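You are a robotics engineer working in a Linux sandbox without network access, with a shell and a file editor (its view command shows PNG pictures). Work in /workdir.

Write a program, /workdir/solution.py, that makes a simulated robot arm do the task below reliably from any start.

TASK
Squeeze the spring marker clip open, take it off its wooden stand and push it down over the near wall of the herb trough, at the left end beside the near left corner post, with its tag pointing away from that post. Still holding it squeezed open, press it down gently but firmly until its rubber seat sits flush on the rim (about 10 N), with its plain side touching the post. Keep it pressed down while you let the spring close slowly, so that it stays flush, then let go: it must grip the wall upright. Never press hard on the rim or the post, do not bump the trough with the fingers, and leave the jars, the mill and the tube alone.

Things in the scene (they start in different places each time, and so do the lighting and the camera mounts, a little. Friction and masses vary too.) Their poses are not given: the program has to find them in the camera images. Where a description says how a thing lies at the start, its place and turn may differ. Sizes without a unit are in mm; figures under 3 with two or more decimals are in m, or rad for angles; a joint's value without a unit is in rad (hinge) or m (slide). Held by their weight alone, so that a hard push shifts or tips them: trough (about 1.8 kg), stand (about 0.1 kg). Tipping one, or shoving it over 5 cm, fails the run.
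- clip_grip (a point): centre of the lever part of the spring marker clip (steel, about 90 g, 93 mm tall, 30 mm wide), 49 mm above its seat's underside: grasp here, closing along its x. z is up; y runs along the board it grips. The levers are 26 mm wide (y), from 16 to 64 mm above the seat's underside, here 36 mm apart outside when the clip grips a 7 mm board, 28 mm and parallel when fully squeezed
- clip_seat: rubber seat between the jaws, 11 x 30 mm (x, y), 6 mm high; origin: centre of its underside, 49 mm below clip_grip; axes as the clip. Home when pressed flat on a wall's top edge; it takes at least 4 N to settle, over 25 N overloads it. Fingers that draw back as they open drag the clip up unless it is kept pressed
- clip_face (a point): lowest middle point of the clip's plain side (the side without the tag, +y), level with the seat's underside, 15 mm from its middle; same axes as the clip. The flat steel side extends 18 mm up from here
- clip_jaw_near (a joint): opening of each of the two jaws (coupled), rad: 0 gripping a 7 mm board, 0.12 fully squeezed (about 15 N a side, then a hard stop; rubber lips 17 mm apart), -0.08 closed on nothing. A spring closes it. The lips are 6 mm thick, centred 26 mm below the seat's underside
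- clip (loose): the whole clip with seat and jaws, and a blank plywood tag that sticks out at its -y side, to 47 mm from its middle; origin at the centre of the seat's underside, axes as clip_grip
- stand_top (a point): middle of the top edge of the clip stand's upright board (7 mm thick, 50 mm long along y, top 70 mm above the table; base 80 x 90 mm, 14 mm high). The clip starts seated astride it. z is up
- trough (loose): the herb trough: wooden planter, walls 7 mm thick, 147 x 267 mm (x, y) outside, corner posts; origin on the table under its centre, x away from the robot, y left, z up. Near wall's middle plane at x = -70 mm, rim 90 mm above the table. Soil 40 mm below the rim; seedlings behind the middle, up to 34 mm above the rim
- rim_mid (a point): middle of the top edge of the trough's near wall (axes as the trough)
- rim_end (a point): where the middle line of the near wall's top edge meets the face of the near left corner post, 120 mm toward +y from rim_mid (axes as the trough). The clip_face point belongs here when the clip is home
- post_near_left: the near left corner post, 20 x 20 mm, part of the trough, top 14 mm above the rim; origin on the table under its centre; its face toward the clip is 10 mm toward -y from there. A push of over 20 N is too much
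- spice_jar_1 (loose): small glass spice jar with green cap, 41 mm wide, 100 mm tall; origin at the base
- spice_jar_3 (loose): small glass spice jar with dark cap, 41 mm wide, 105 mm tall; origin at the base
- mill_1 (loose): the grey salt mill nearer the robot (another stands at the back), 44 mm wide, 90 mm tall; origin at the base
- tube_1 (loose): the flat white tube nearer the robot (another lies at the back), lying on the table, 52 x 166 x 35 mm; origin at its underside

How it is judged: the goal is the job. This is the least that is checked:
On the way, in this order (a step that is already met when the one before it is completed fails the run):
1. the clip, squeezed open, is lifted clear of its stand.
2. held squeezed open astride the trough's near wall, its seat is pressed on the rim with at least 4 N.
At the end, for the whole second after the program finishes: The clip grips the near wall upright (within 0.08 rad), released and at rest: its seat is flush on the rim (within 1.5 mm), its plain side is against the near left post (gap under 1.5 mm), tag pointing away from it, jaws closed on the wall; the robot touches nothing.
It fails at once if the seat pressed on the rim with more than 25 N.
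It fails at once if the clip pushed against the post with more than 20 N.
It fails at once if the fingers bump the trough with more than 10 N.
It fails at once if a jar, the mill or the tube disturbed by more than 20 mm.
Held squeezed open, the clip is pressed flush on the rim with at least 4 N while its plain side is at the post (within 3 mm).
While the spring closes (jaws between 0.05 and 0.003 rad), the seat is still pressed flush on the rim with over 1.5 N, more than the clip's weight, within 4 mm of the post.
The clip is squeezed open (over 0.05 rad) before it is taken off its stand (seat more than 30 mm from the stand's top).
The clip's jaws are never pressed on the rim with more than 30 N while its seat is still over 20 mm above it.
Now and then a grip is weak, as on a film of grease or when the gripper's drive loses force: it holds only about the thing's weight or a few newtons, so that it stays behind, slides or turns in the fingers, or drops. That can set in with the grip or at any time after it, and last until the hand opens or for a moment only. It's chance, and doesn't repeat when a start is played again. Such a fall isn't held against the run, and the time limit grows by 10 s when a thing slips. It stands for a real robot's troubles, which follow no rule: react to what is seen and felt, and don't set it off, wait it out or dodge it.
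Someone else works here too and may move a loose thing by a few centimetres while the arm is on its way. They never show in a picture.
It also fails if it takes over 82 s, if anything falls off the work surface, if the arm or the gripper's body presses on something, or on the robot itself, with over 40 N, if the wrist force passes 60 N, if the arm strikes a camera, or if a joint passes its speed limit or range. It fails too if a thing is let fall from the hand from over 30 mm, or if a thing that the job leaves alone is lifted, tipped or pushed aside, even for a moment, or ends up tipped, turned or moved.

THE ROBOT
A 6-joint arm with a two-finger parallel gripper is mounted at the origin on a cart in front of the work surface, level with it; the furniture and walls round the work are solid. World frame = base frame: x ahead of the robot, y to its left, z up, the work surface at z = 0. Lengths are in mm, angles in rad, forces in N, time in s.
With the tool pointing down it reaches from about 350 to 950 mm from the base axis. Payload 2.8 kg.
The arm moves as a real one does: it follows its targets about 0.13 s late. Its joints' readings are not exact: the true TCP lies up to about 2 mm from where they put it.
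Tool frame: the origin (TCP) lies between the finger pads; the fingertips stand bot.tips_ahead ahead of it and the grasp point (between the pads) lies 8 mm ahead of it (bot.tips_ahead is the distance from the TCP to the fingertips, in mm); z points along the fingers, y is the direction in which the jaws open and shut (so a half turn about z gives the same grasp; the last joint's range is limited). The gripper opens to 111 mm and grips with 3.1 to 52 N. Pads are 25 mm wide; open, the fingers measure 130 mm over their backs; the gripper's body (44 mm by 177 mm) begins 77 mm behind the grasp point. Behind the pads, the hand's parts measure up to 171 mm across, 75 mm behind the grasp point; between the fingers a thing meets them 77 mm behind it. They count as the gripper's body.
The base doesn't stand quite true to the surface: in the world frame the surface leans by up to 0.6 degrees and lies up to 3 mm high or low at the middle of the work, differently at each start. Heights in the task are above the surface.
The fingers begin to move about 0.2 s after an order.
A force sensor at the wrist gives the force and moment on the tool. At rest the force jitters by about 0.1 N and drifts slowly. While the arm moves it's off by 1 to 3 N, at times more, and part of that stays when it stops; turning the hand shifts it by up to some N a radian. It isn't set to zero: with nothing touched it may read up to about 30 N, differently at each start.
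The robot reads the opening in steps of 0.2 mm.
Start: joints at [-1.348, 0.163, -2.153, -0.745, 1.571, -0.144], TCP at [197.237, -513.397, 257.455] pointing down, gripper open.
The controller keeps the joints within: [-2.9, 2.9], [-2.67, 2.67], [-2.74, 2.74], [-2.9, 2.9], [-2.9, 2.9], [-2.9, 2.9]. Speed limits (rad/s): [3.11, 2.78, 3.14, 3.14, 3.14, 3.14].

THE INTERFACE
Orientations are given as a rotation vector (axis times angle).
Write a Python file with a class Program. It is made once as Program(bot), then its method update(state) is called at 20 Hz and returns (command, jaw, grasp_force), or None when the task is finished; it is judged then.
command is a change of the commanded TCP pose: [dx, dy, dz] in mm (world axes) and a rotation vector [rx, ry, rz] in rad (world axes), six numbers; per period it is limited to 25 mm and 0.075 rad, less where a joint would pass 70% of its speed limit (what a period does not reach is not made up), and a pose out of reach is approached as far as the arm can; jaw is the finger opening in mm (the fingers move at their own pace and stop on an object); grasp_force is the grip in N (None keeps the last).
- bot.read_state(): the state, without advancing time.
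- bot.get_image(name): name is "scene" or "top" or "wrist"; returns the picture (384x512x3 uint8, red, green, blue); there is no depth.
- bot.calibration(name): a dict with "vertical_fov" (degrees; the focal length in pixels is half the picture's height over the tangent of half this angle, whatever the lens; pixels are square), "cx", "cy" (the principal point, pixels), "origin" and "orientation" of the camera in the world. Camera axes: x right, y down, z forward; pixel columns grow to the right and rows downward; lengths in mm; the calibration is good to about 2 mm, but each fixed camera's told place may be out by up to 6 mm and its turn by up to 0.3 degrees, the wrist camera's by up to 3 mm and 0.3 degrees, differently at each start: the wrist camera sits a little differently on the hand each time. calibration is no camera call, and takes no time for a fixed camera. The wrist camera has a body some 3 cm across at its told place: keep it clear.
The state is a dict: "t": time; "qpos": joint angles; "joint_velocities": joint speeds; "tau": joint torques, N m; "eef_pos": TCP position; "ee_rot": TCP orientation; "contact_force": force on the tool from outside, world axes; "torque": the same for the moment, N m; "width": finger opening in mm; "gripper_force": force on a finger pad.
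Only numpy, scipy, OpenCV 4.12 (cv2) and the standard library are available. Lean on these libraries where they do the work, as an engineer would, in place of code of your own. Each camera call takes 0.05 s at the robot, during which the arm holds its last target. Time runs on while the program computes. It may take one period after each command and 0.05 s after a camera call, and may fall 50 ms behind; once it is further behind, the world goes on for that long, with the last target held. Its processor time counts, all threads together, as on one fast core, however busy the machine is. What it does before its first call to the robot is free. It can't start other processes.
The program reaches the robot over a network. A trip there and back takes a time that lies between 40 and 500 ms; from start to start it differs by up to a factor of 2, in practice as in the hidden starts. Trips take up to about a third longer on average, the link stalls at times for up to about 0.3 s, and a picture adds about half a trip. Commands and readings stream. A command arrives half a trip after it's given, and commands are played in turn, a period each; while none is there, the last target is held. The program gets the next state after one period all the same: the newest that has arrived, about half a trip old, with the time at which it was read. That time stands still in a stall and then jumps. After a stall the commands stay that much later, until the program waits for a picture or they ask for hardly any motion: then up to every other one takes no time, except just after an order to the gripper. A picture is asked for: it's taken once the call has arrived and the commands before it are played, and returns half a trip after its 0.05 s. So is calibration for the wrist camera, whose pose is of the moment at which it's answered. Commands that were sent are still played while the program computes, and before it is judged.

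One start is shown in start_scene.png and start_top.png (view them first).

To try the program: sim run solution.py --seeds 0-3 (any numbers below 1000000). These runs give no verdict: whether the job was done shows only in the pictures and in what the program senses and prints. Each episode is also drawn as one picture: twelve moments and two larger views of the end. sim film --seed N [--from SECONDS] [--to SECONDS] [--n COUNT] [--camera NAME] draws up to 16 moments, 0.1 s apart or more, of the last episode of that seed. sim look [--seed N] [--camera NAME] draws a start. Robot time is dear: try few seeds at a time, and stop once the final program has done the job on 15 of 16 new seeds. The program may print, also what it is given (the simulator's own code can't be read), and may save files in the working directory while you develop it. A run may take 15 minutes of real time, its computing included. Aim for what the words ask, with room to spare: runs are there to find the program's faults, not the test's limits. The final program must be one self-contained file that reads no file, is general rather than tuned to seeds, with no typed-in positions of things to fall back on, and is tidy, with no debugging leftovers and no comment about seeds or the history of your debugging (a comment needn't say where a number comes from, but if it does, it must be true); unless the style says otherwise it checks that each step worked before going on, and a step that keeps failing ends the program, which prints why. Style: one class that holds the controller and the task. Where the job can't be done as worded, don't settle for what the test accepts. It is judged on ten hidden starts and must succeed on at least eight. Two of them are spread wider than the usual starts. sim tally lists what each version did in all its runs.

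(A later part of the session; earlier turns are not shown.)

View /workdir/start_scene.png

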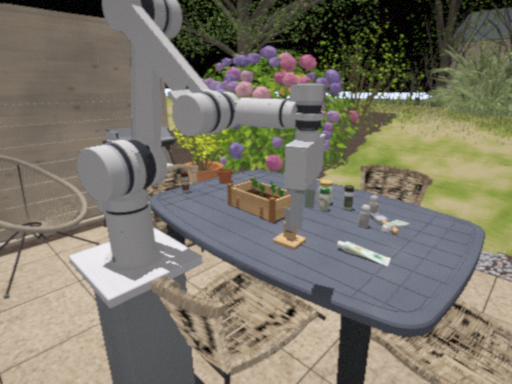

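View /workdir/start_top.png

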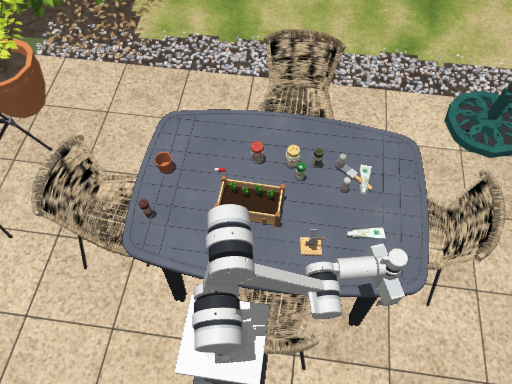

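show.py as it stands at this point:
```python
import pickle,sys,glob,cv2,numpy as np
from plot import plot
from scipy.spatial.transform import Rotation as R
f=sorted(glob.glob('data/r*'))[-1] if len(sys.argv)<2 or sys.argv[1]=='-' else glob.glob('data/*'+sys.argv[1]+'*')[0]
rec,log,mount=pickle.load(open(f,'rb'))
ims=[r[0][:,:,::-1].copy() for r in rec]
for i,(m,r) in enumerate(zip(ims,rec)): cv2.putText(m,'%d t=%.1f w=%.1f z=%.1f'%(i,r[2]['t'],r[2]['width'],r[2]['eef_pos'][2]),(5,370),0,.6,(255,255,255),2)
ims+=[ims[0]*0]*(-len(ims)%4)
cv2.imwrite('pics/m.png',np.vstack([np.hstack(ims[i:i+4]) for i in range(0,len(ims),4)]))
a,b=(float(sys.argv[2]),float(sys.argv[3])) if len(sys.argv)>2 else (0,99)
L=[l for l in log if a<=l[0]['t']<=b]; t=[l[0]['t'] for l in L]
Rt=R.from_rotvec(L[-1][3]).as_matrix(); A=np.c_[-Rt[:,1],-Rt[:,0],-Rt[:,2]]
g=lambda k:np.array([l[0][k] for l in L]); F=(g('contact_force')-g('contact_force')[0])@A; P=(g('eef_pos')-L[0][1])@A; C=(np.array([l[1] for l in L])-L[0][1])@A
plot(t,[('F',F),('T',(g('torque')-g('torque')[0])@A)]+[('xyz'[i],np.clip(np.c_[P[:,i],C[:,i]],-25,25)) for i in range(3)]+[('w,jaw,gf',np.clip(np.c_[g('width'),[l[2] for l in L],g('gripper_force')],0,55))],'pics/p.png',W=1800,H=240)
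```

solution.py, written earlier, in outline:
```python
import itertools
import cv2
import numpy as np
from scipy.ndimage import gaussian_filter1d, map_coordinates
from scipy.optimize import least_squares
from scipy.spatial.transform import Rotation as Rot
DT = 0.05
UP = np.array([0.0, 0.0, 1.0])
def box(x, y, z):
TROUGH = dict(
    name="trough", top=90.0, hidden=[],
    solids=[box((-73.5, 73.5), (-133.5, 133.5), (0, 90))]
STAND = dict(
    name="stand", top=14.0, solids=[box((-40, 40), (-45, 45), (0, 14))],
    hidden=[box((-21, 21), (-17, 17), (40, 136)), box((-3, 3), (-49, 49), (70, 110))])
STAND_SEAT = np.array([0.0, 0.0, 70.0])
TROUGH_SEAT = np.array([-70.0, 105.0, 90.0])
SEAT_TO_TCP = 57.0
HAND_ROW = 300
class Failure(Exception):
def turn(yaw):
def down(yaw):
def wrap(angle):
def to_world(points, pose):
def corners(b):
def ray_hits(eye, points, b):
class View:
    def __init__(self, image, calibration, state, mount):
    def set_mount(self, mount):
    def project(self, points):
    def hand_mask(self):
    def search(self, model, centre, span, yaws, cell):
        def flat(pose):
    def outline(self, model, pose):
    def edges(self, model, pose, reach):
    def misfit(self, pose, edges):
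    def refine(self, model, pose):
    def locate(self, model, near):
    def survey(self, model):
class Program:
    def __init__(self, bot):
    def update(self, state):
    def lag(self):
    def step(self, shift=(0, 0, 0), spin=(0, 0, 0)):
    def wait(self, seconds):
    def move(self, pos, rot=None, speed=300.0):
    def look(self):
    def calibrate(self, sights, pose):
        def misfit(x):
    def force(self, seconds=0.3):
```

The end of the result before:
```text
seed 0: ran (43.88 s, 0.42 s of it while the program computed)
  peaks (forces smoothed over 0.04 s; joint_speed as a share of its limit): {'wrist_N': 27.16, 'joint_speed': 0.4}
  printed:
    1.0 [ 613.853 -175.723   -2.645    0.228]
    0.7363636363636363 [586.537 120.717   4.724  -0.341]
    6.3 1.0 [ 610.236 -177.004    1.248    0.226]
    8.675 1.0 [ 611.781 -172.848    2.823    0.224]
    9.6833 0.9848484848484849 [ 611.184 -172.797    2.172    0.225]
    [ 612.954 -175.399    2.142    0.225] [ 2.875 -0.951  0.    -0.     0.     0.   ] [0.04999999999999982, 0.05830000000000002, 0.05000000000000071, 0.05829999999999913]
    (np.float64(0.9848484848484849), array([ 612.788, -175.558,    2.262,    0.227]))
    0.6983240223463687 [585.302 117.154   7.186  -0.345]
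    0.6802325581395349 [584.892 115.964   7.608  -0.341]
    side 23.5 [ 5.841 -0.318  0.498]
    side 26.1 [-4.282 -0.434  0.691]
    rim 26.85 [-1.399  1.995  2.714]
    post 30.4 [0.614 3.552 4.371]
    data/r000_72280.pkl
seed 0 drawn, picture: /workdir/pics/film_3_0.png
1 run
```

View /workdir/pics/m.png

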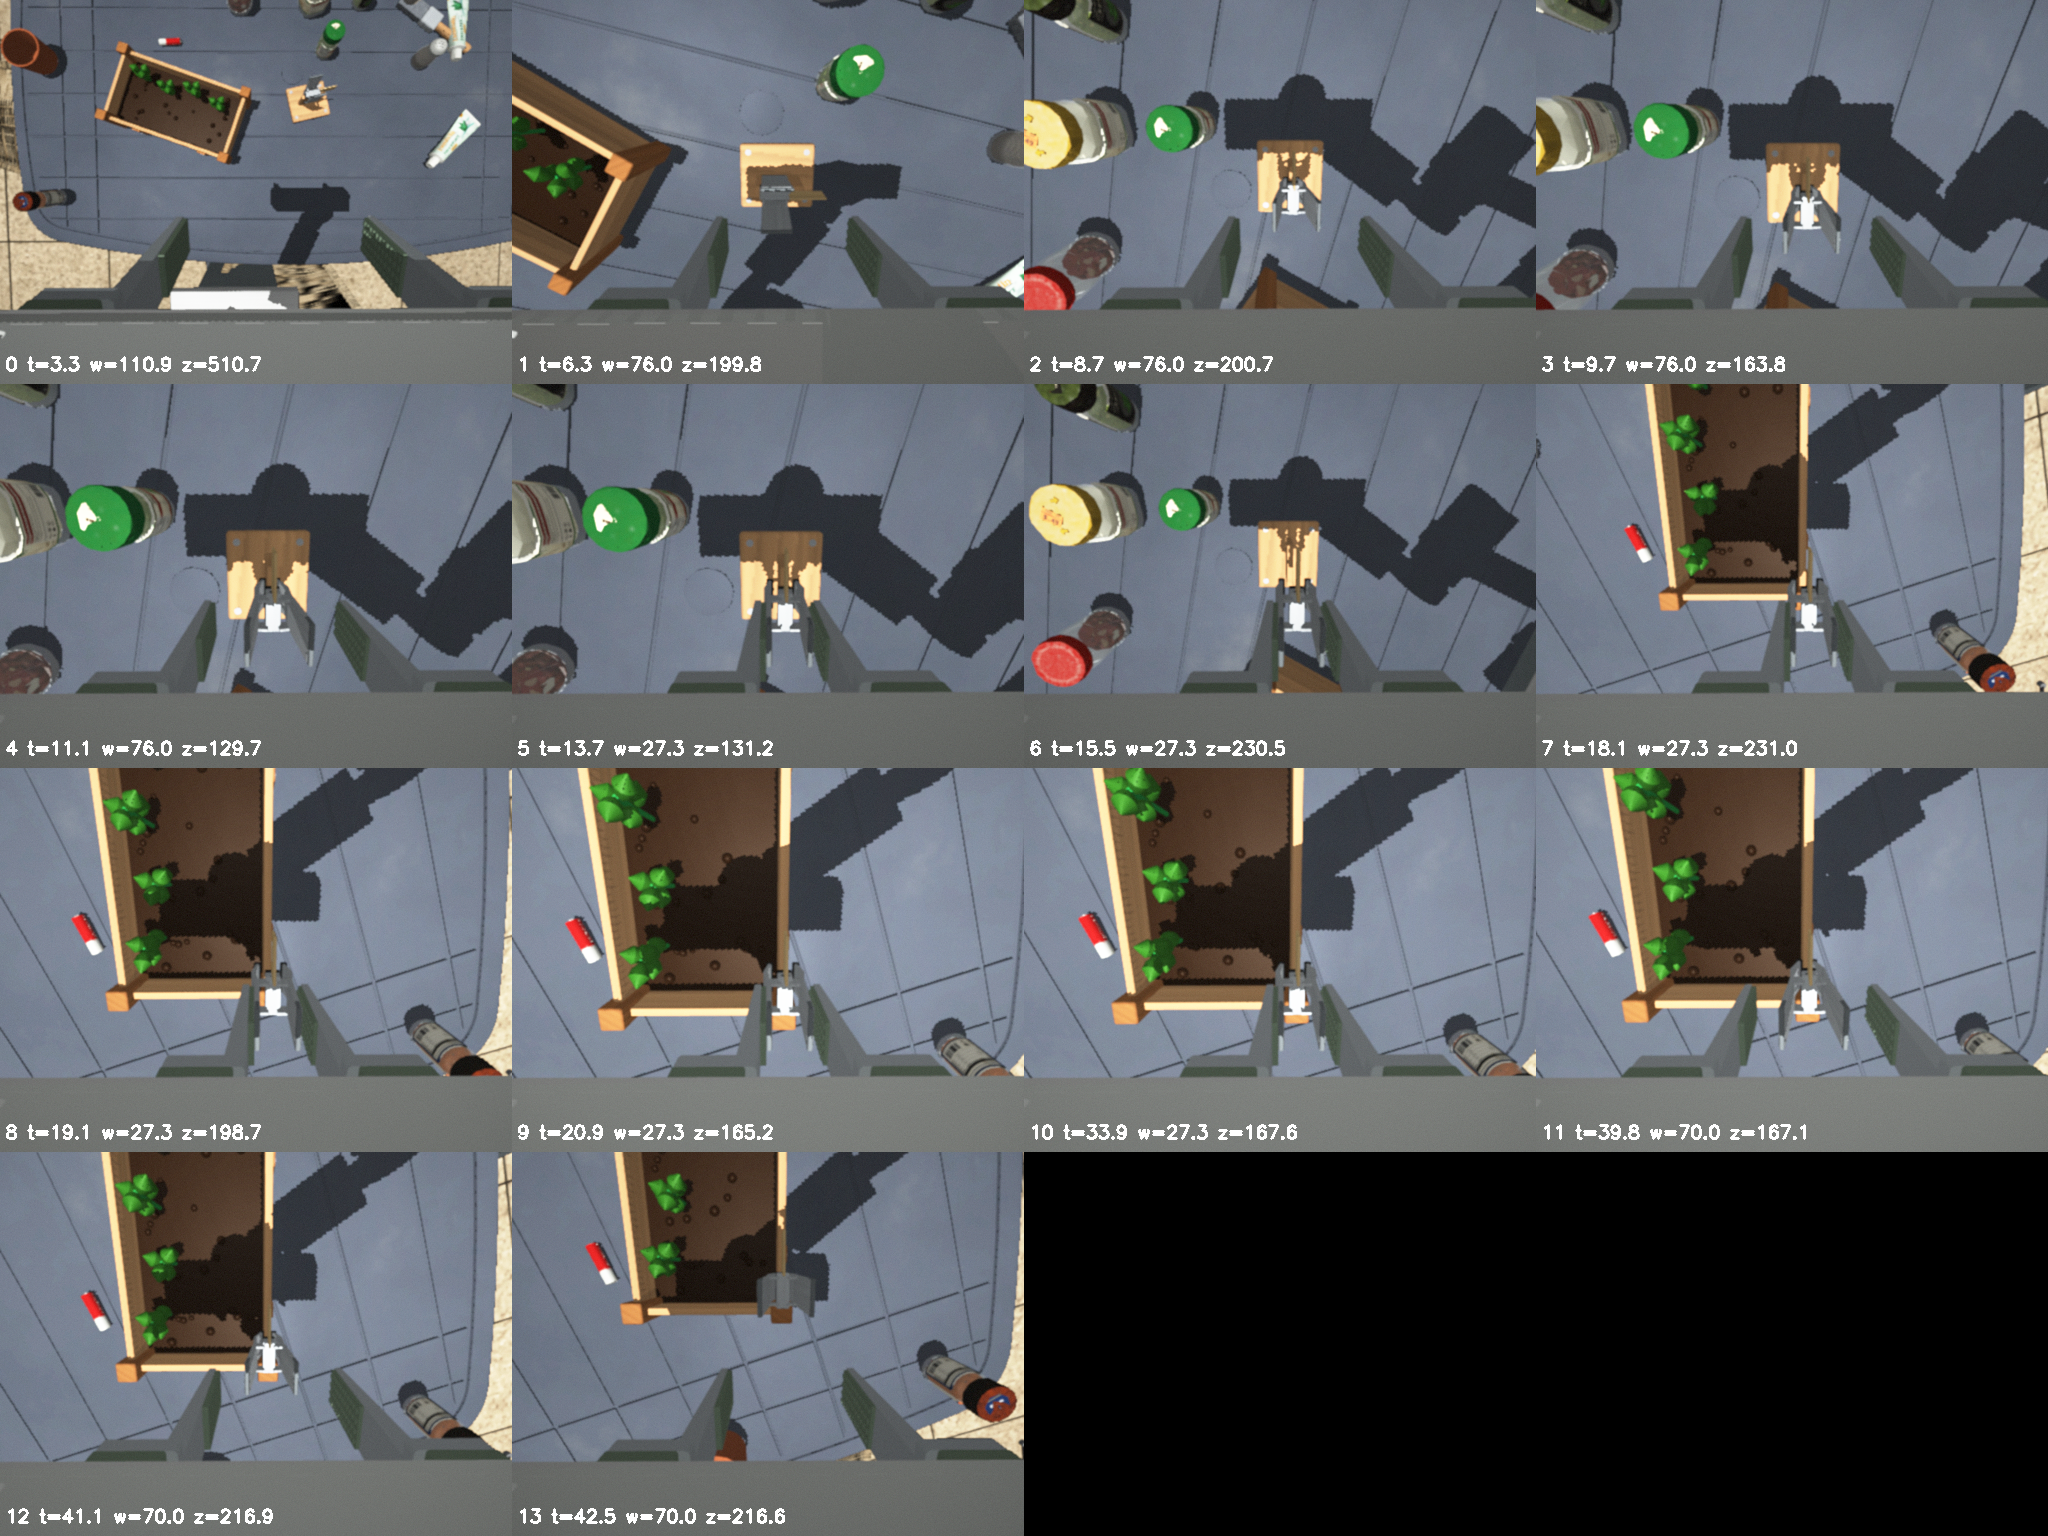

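```bash
cd /workdir; python3 show.py - 10.5 15.5; cp pics/p.png pics/p1.png; python3 show.py - 20.5 41
```

View /workdir/pics/p.png

View /workdir/pics/p1.png

View /workdir/pics/film_3_0.png

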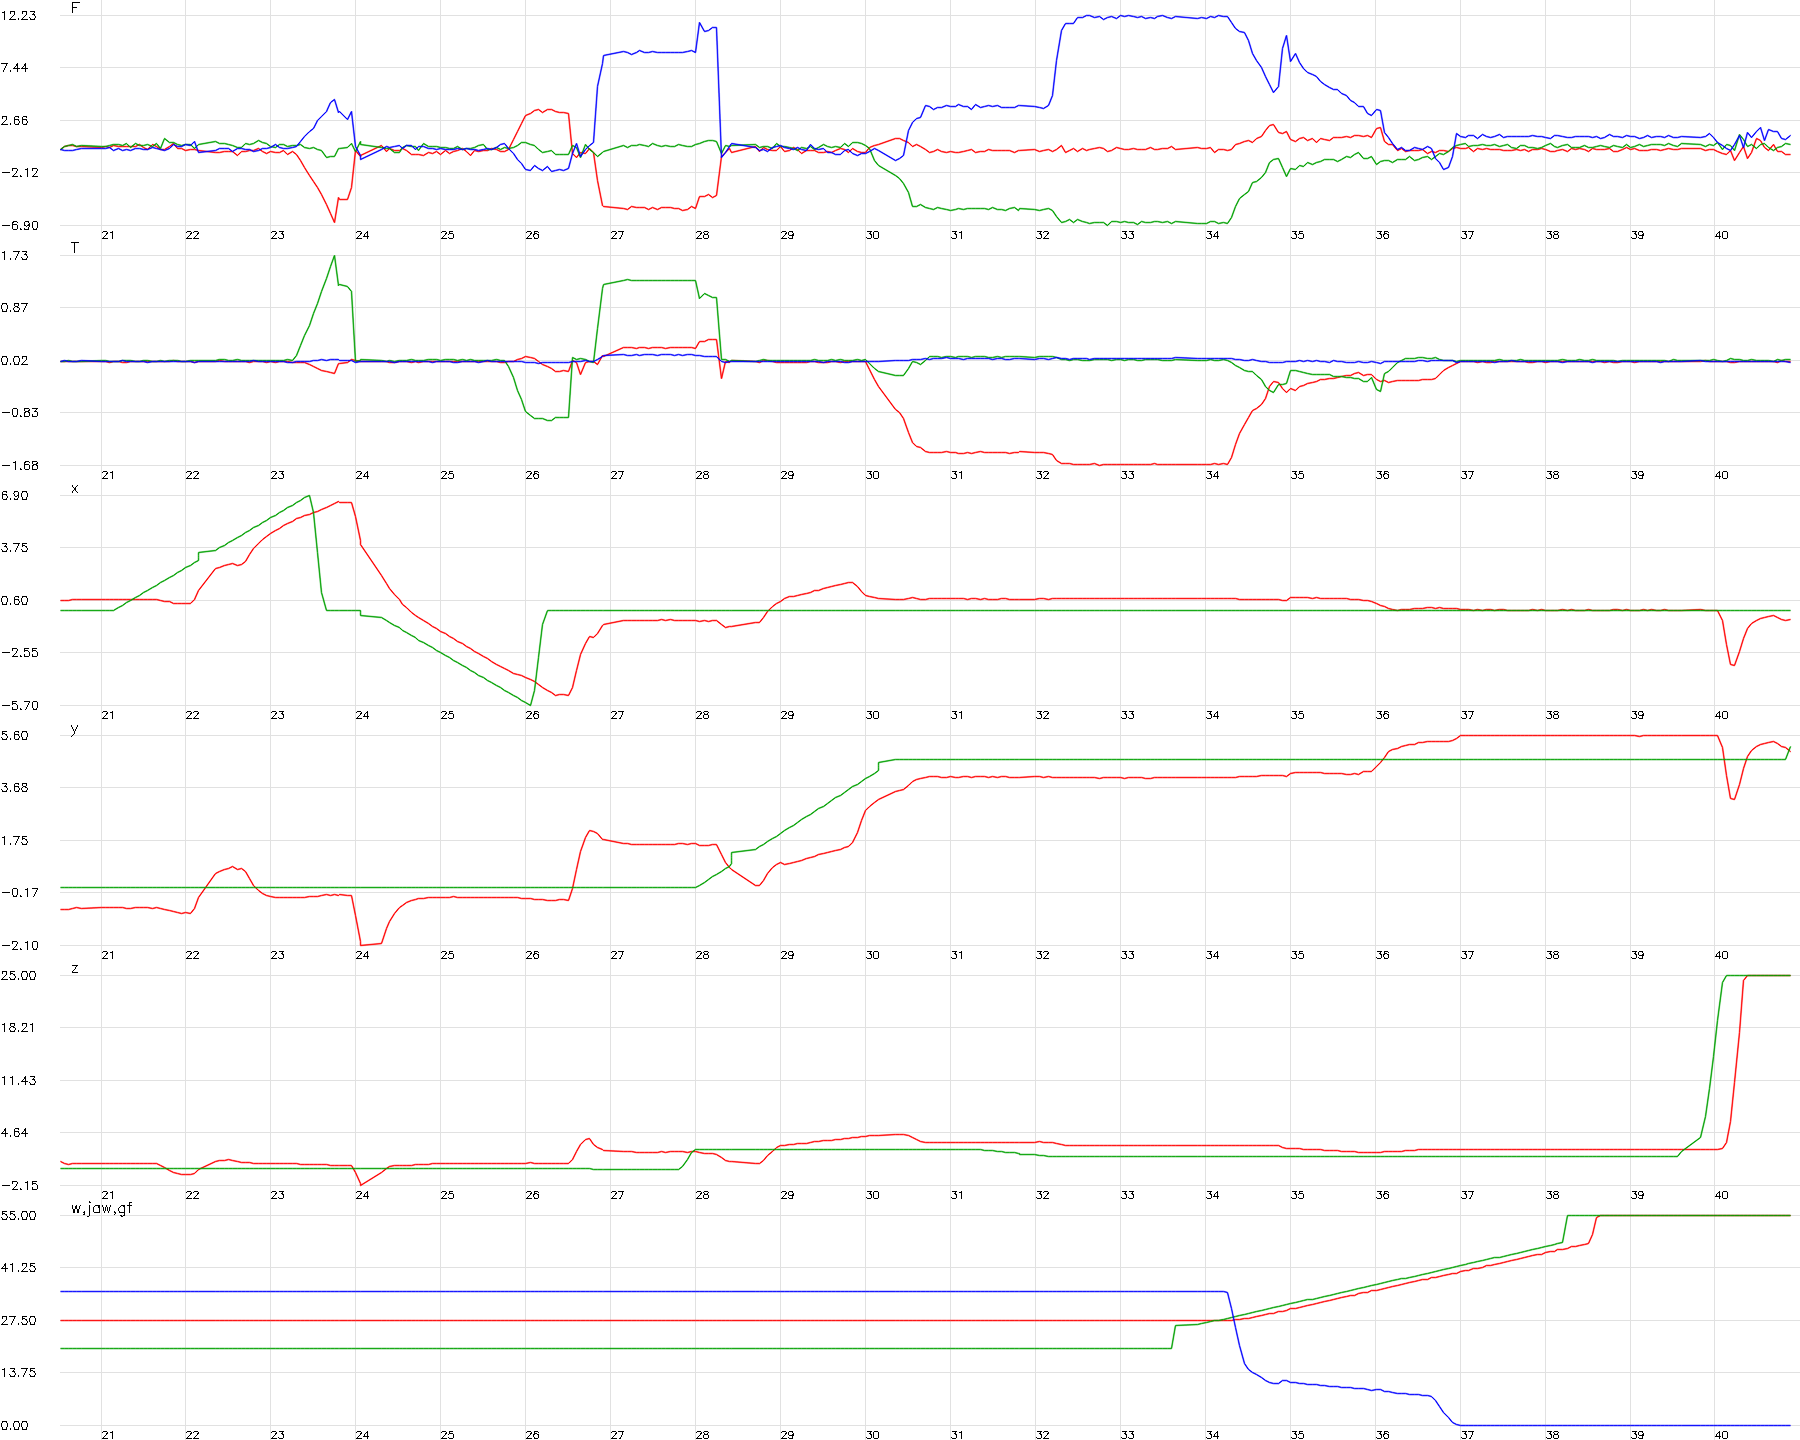

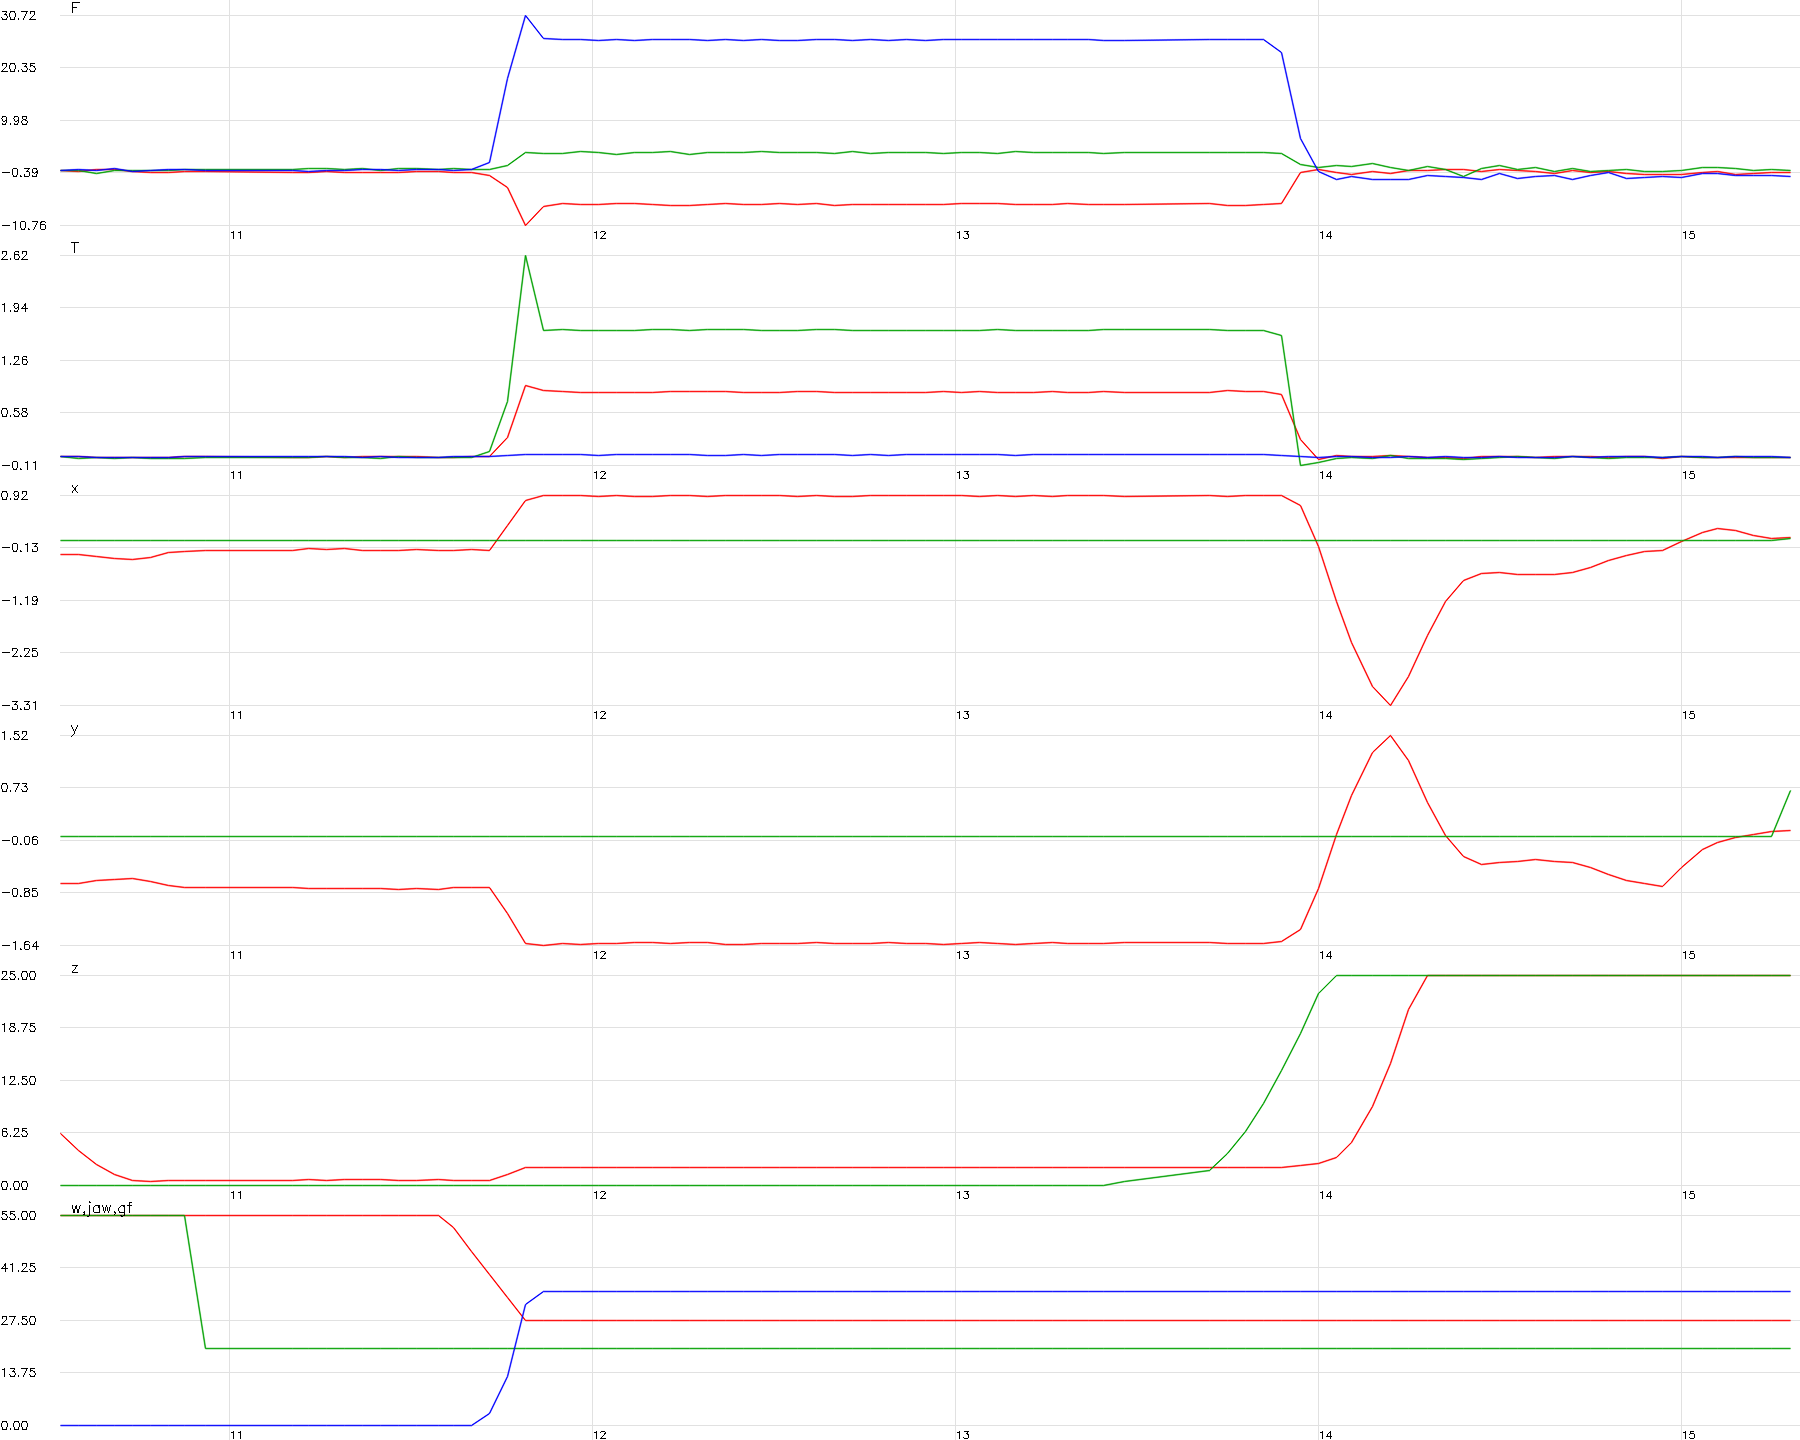

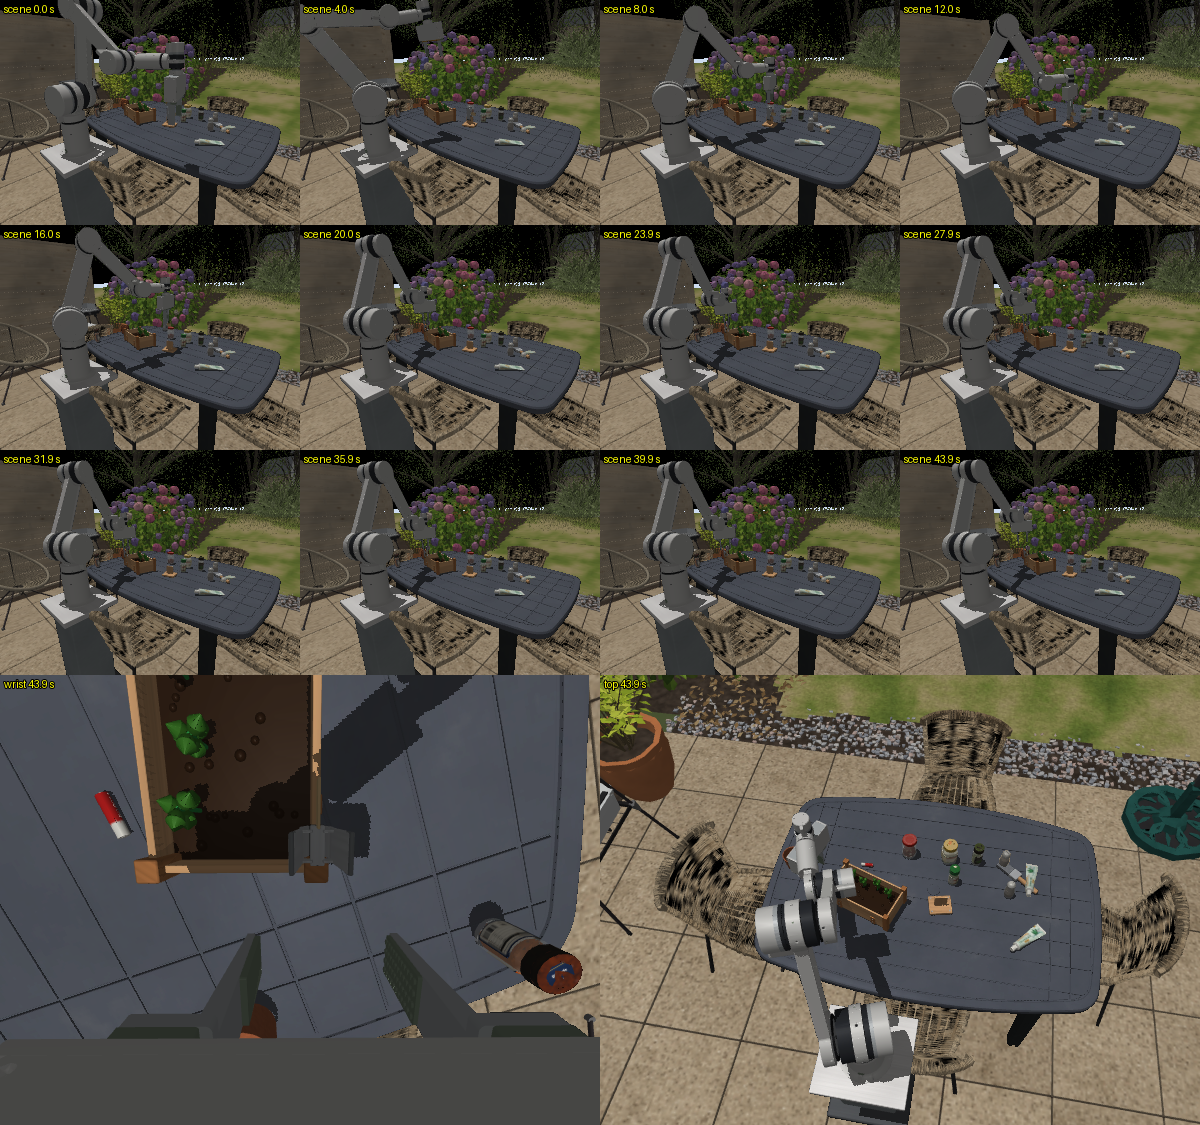

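```bash
cd /workdir; cat > c.py <<'E'
from solution import *
import pickle,glob
np.set_printoptions(precision=3,suppress=True,linewidth=150)
rec,log,mount=pickle.load(open(glob.glob('data/r000*')[0],'rb'))
rec0,_=pickle.load(open('data/a.pkl','rb'))
T=np.array([585.5,117,7,-.34])
out=[]
for r in [rec[8],rec0[10][1:],rec0[12][1:],rec[13]]:
    v=View(*r,mount); q,p,e=v.refine(TROUGH,T); print(q,p)
    S=4; im=cv2.resize(v.image[:,:,::-1],None,fx=S,fy=S,interpolation=cv2.INTER_CUBIC)
    m=v.misfit(p,e); u=v.project(to_world(e[0],p))
    for a,n,d in zip(u,e[2],m):
        cv2.line(im,tuple(((a+.5)*S).astype(int)),tuple(((a+.5-n*d*8)*S).astype(int)),(0,255,0) if d<0 else (255,0,255),1)
    c=int(u[:,0].mean()*S); out.append(im[:1240,c-500:c+500])
cv2.imwrite('pics/m.png',np.hstack(out[:2]))
cr=[(1,265,190),(4,275,220),(5,275,220),(9,272,228),(11,272,228),(13,270,140)]
ims=[cv2.resize(rec[i][0][v-60:v+60,u-60:u+60,::-1],None,fx=5.5,fy=5.5,interpolation=cv2.INTER_CUBIC) for i,u,v in cr]
cv2.imwrite('pics/p.png',np.vstack([np.hstack(ims[i:i+3]) for i in (0,3)]))
E
python3 c.py
```

View /workdir/pics/m.png

View /workdir/pics/p.png

```text
0.6918604651162791 [584.831 115.908   7.726  -0.34 ]
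0.7643979057591623 [586.333 118.477   6.739  -0.344]
0.8666666666666667 [586.198 116.82    7.814  -0.339]
0.6987951807228916 [584.221 116.563   7.392  -0.337]
```

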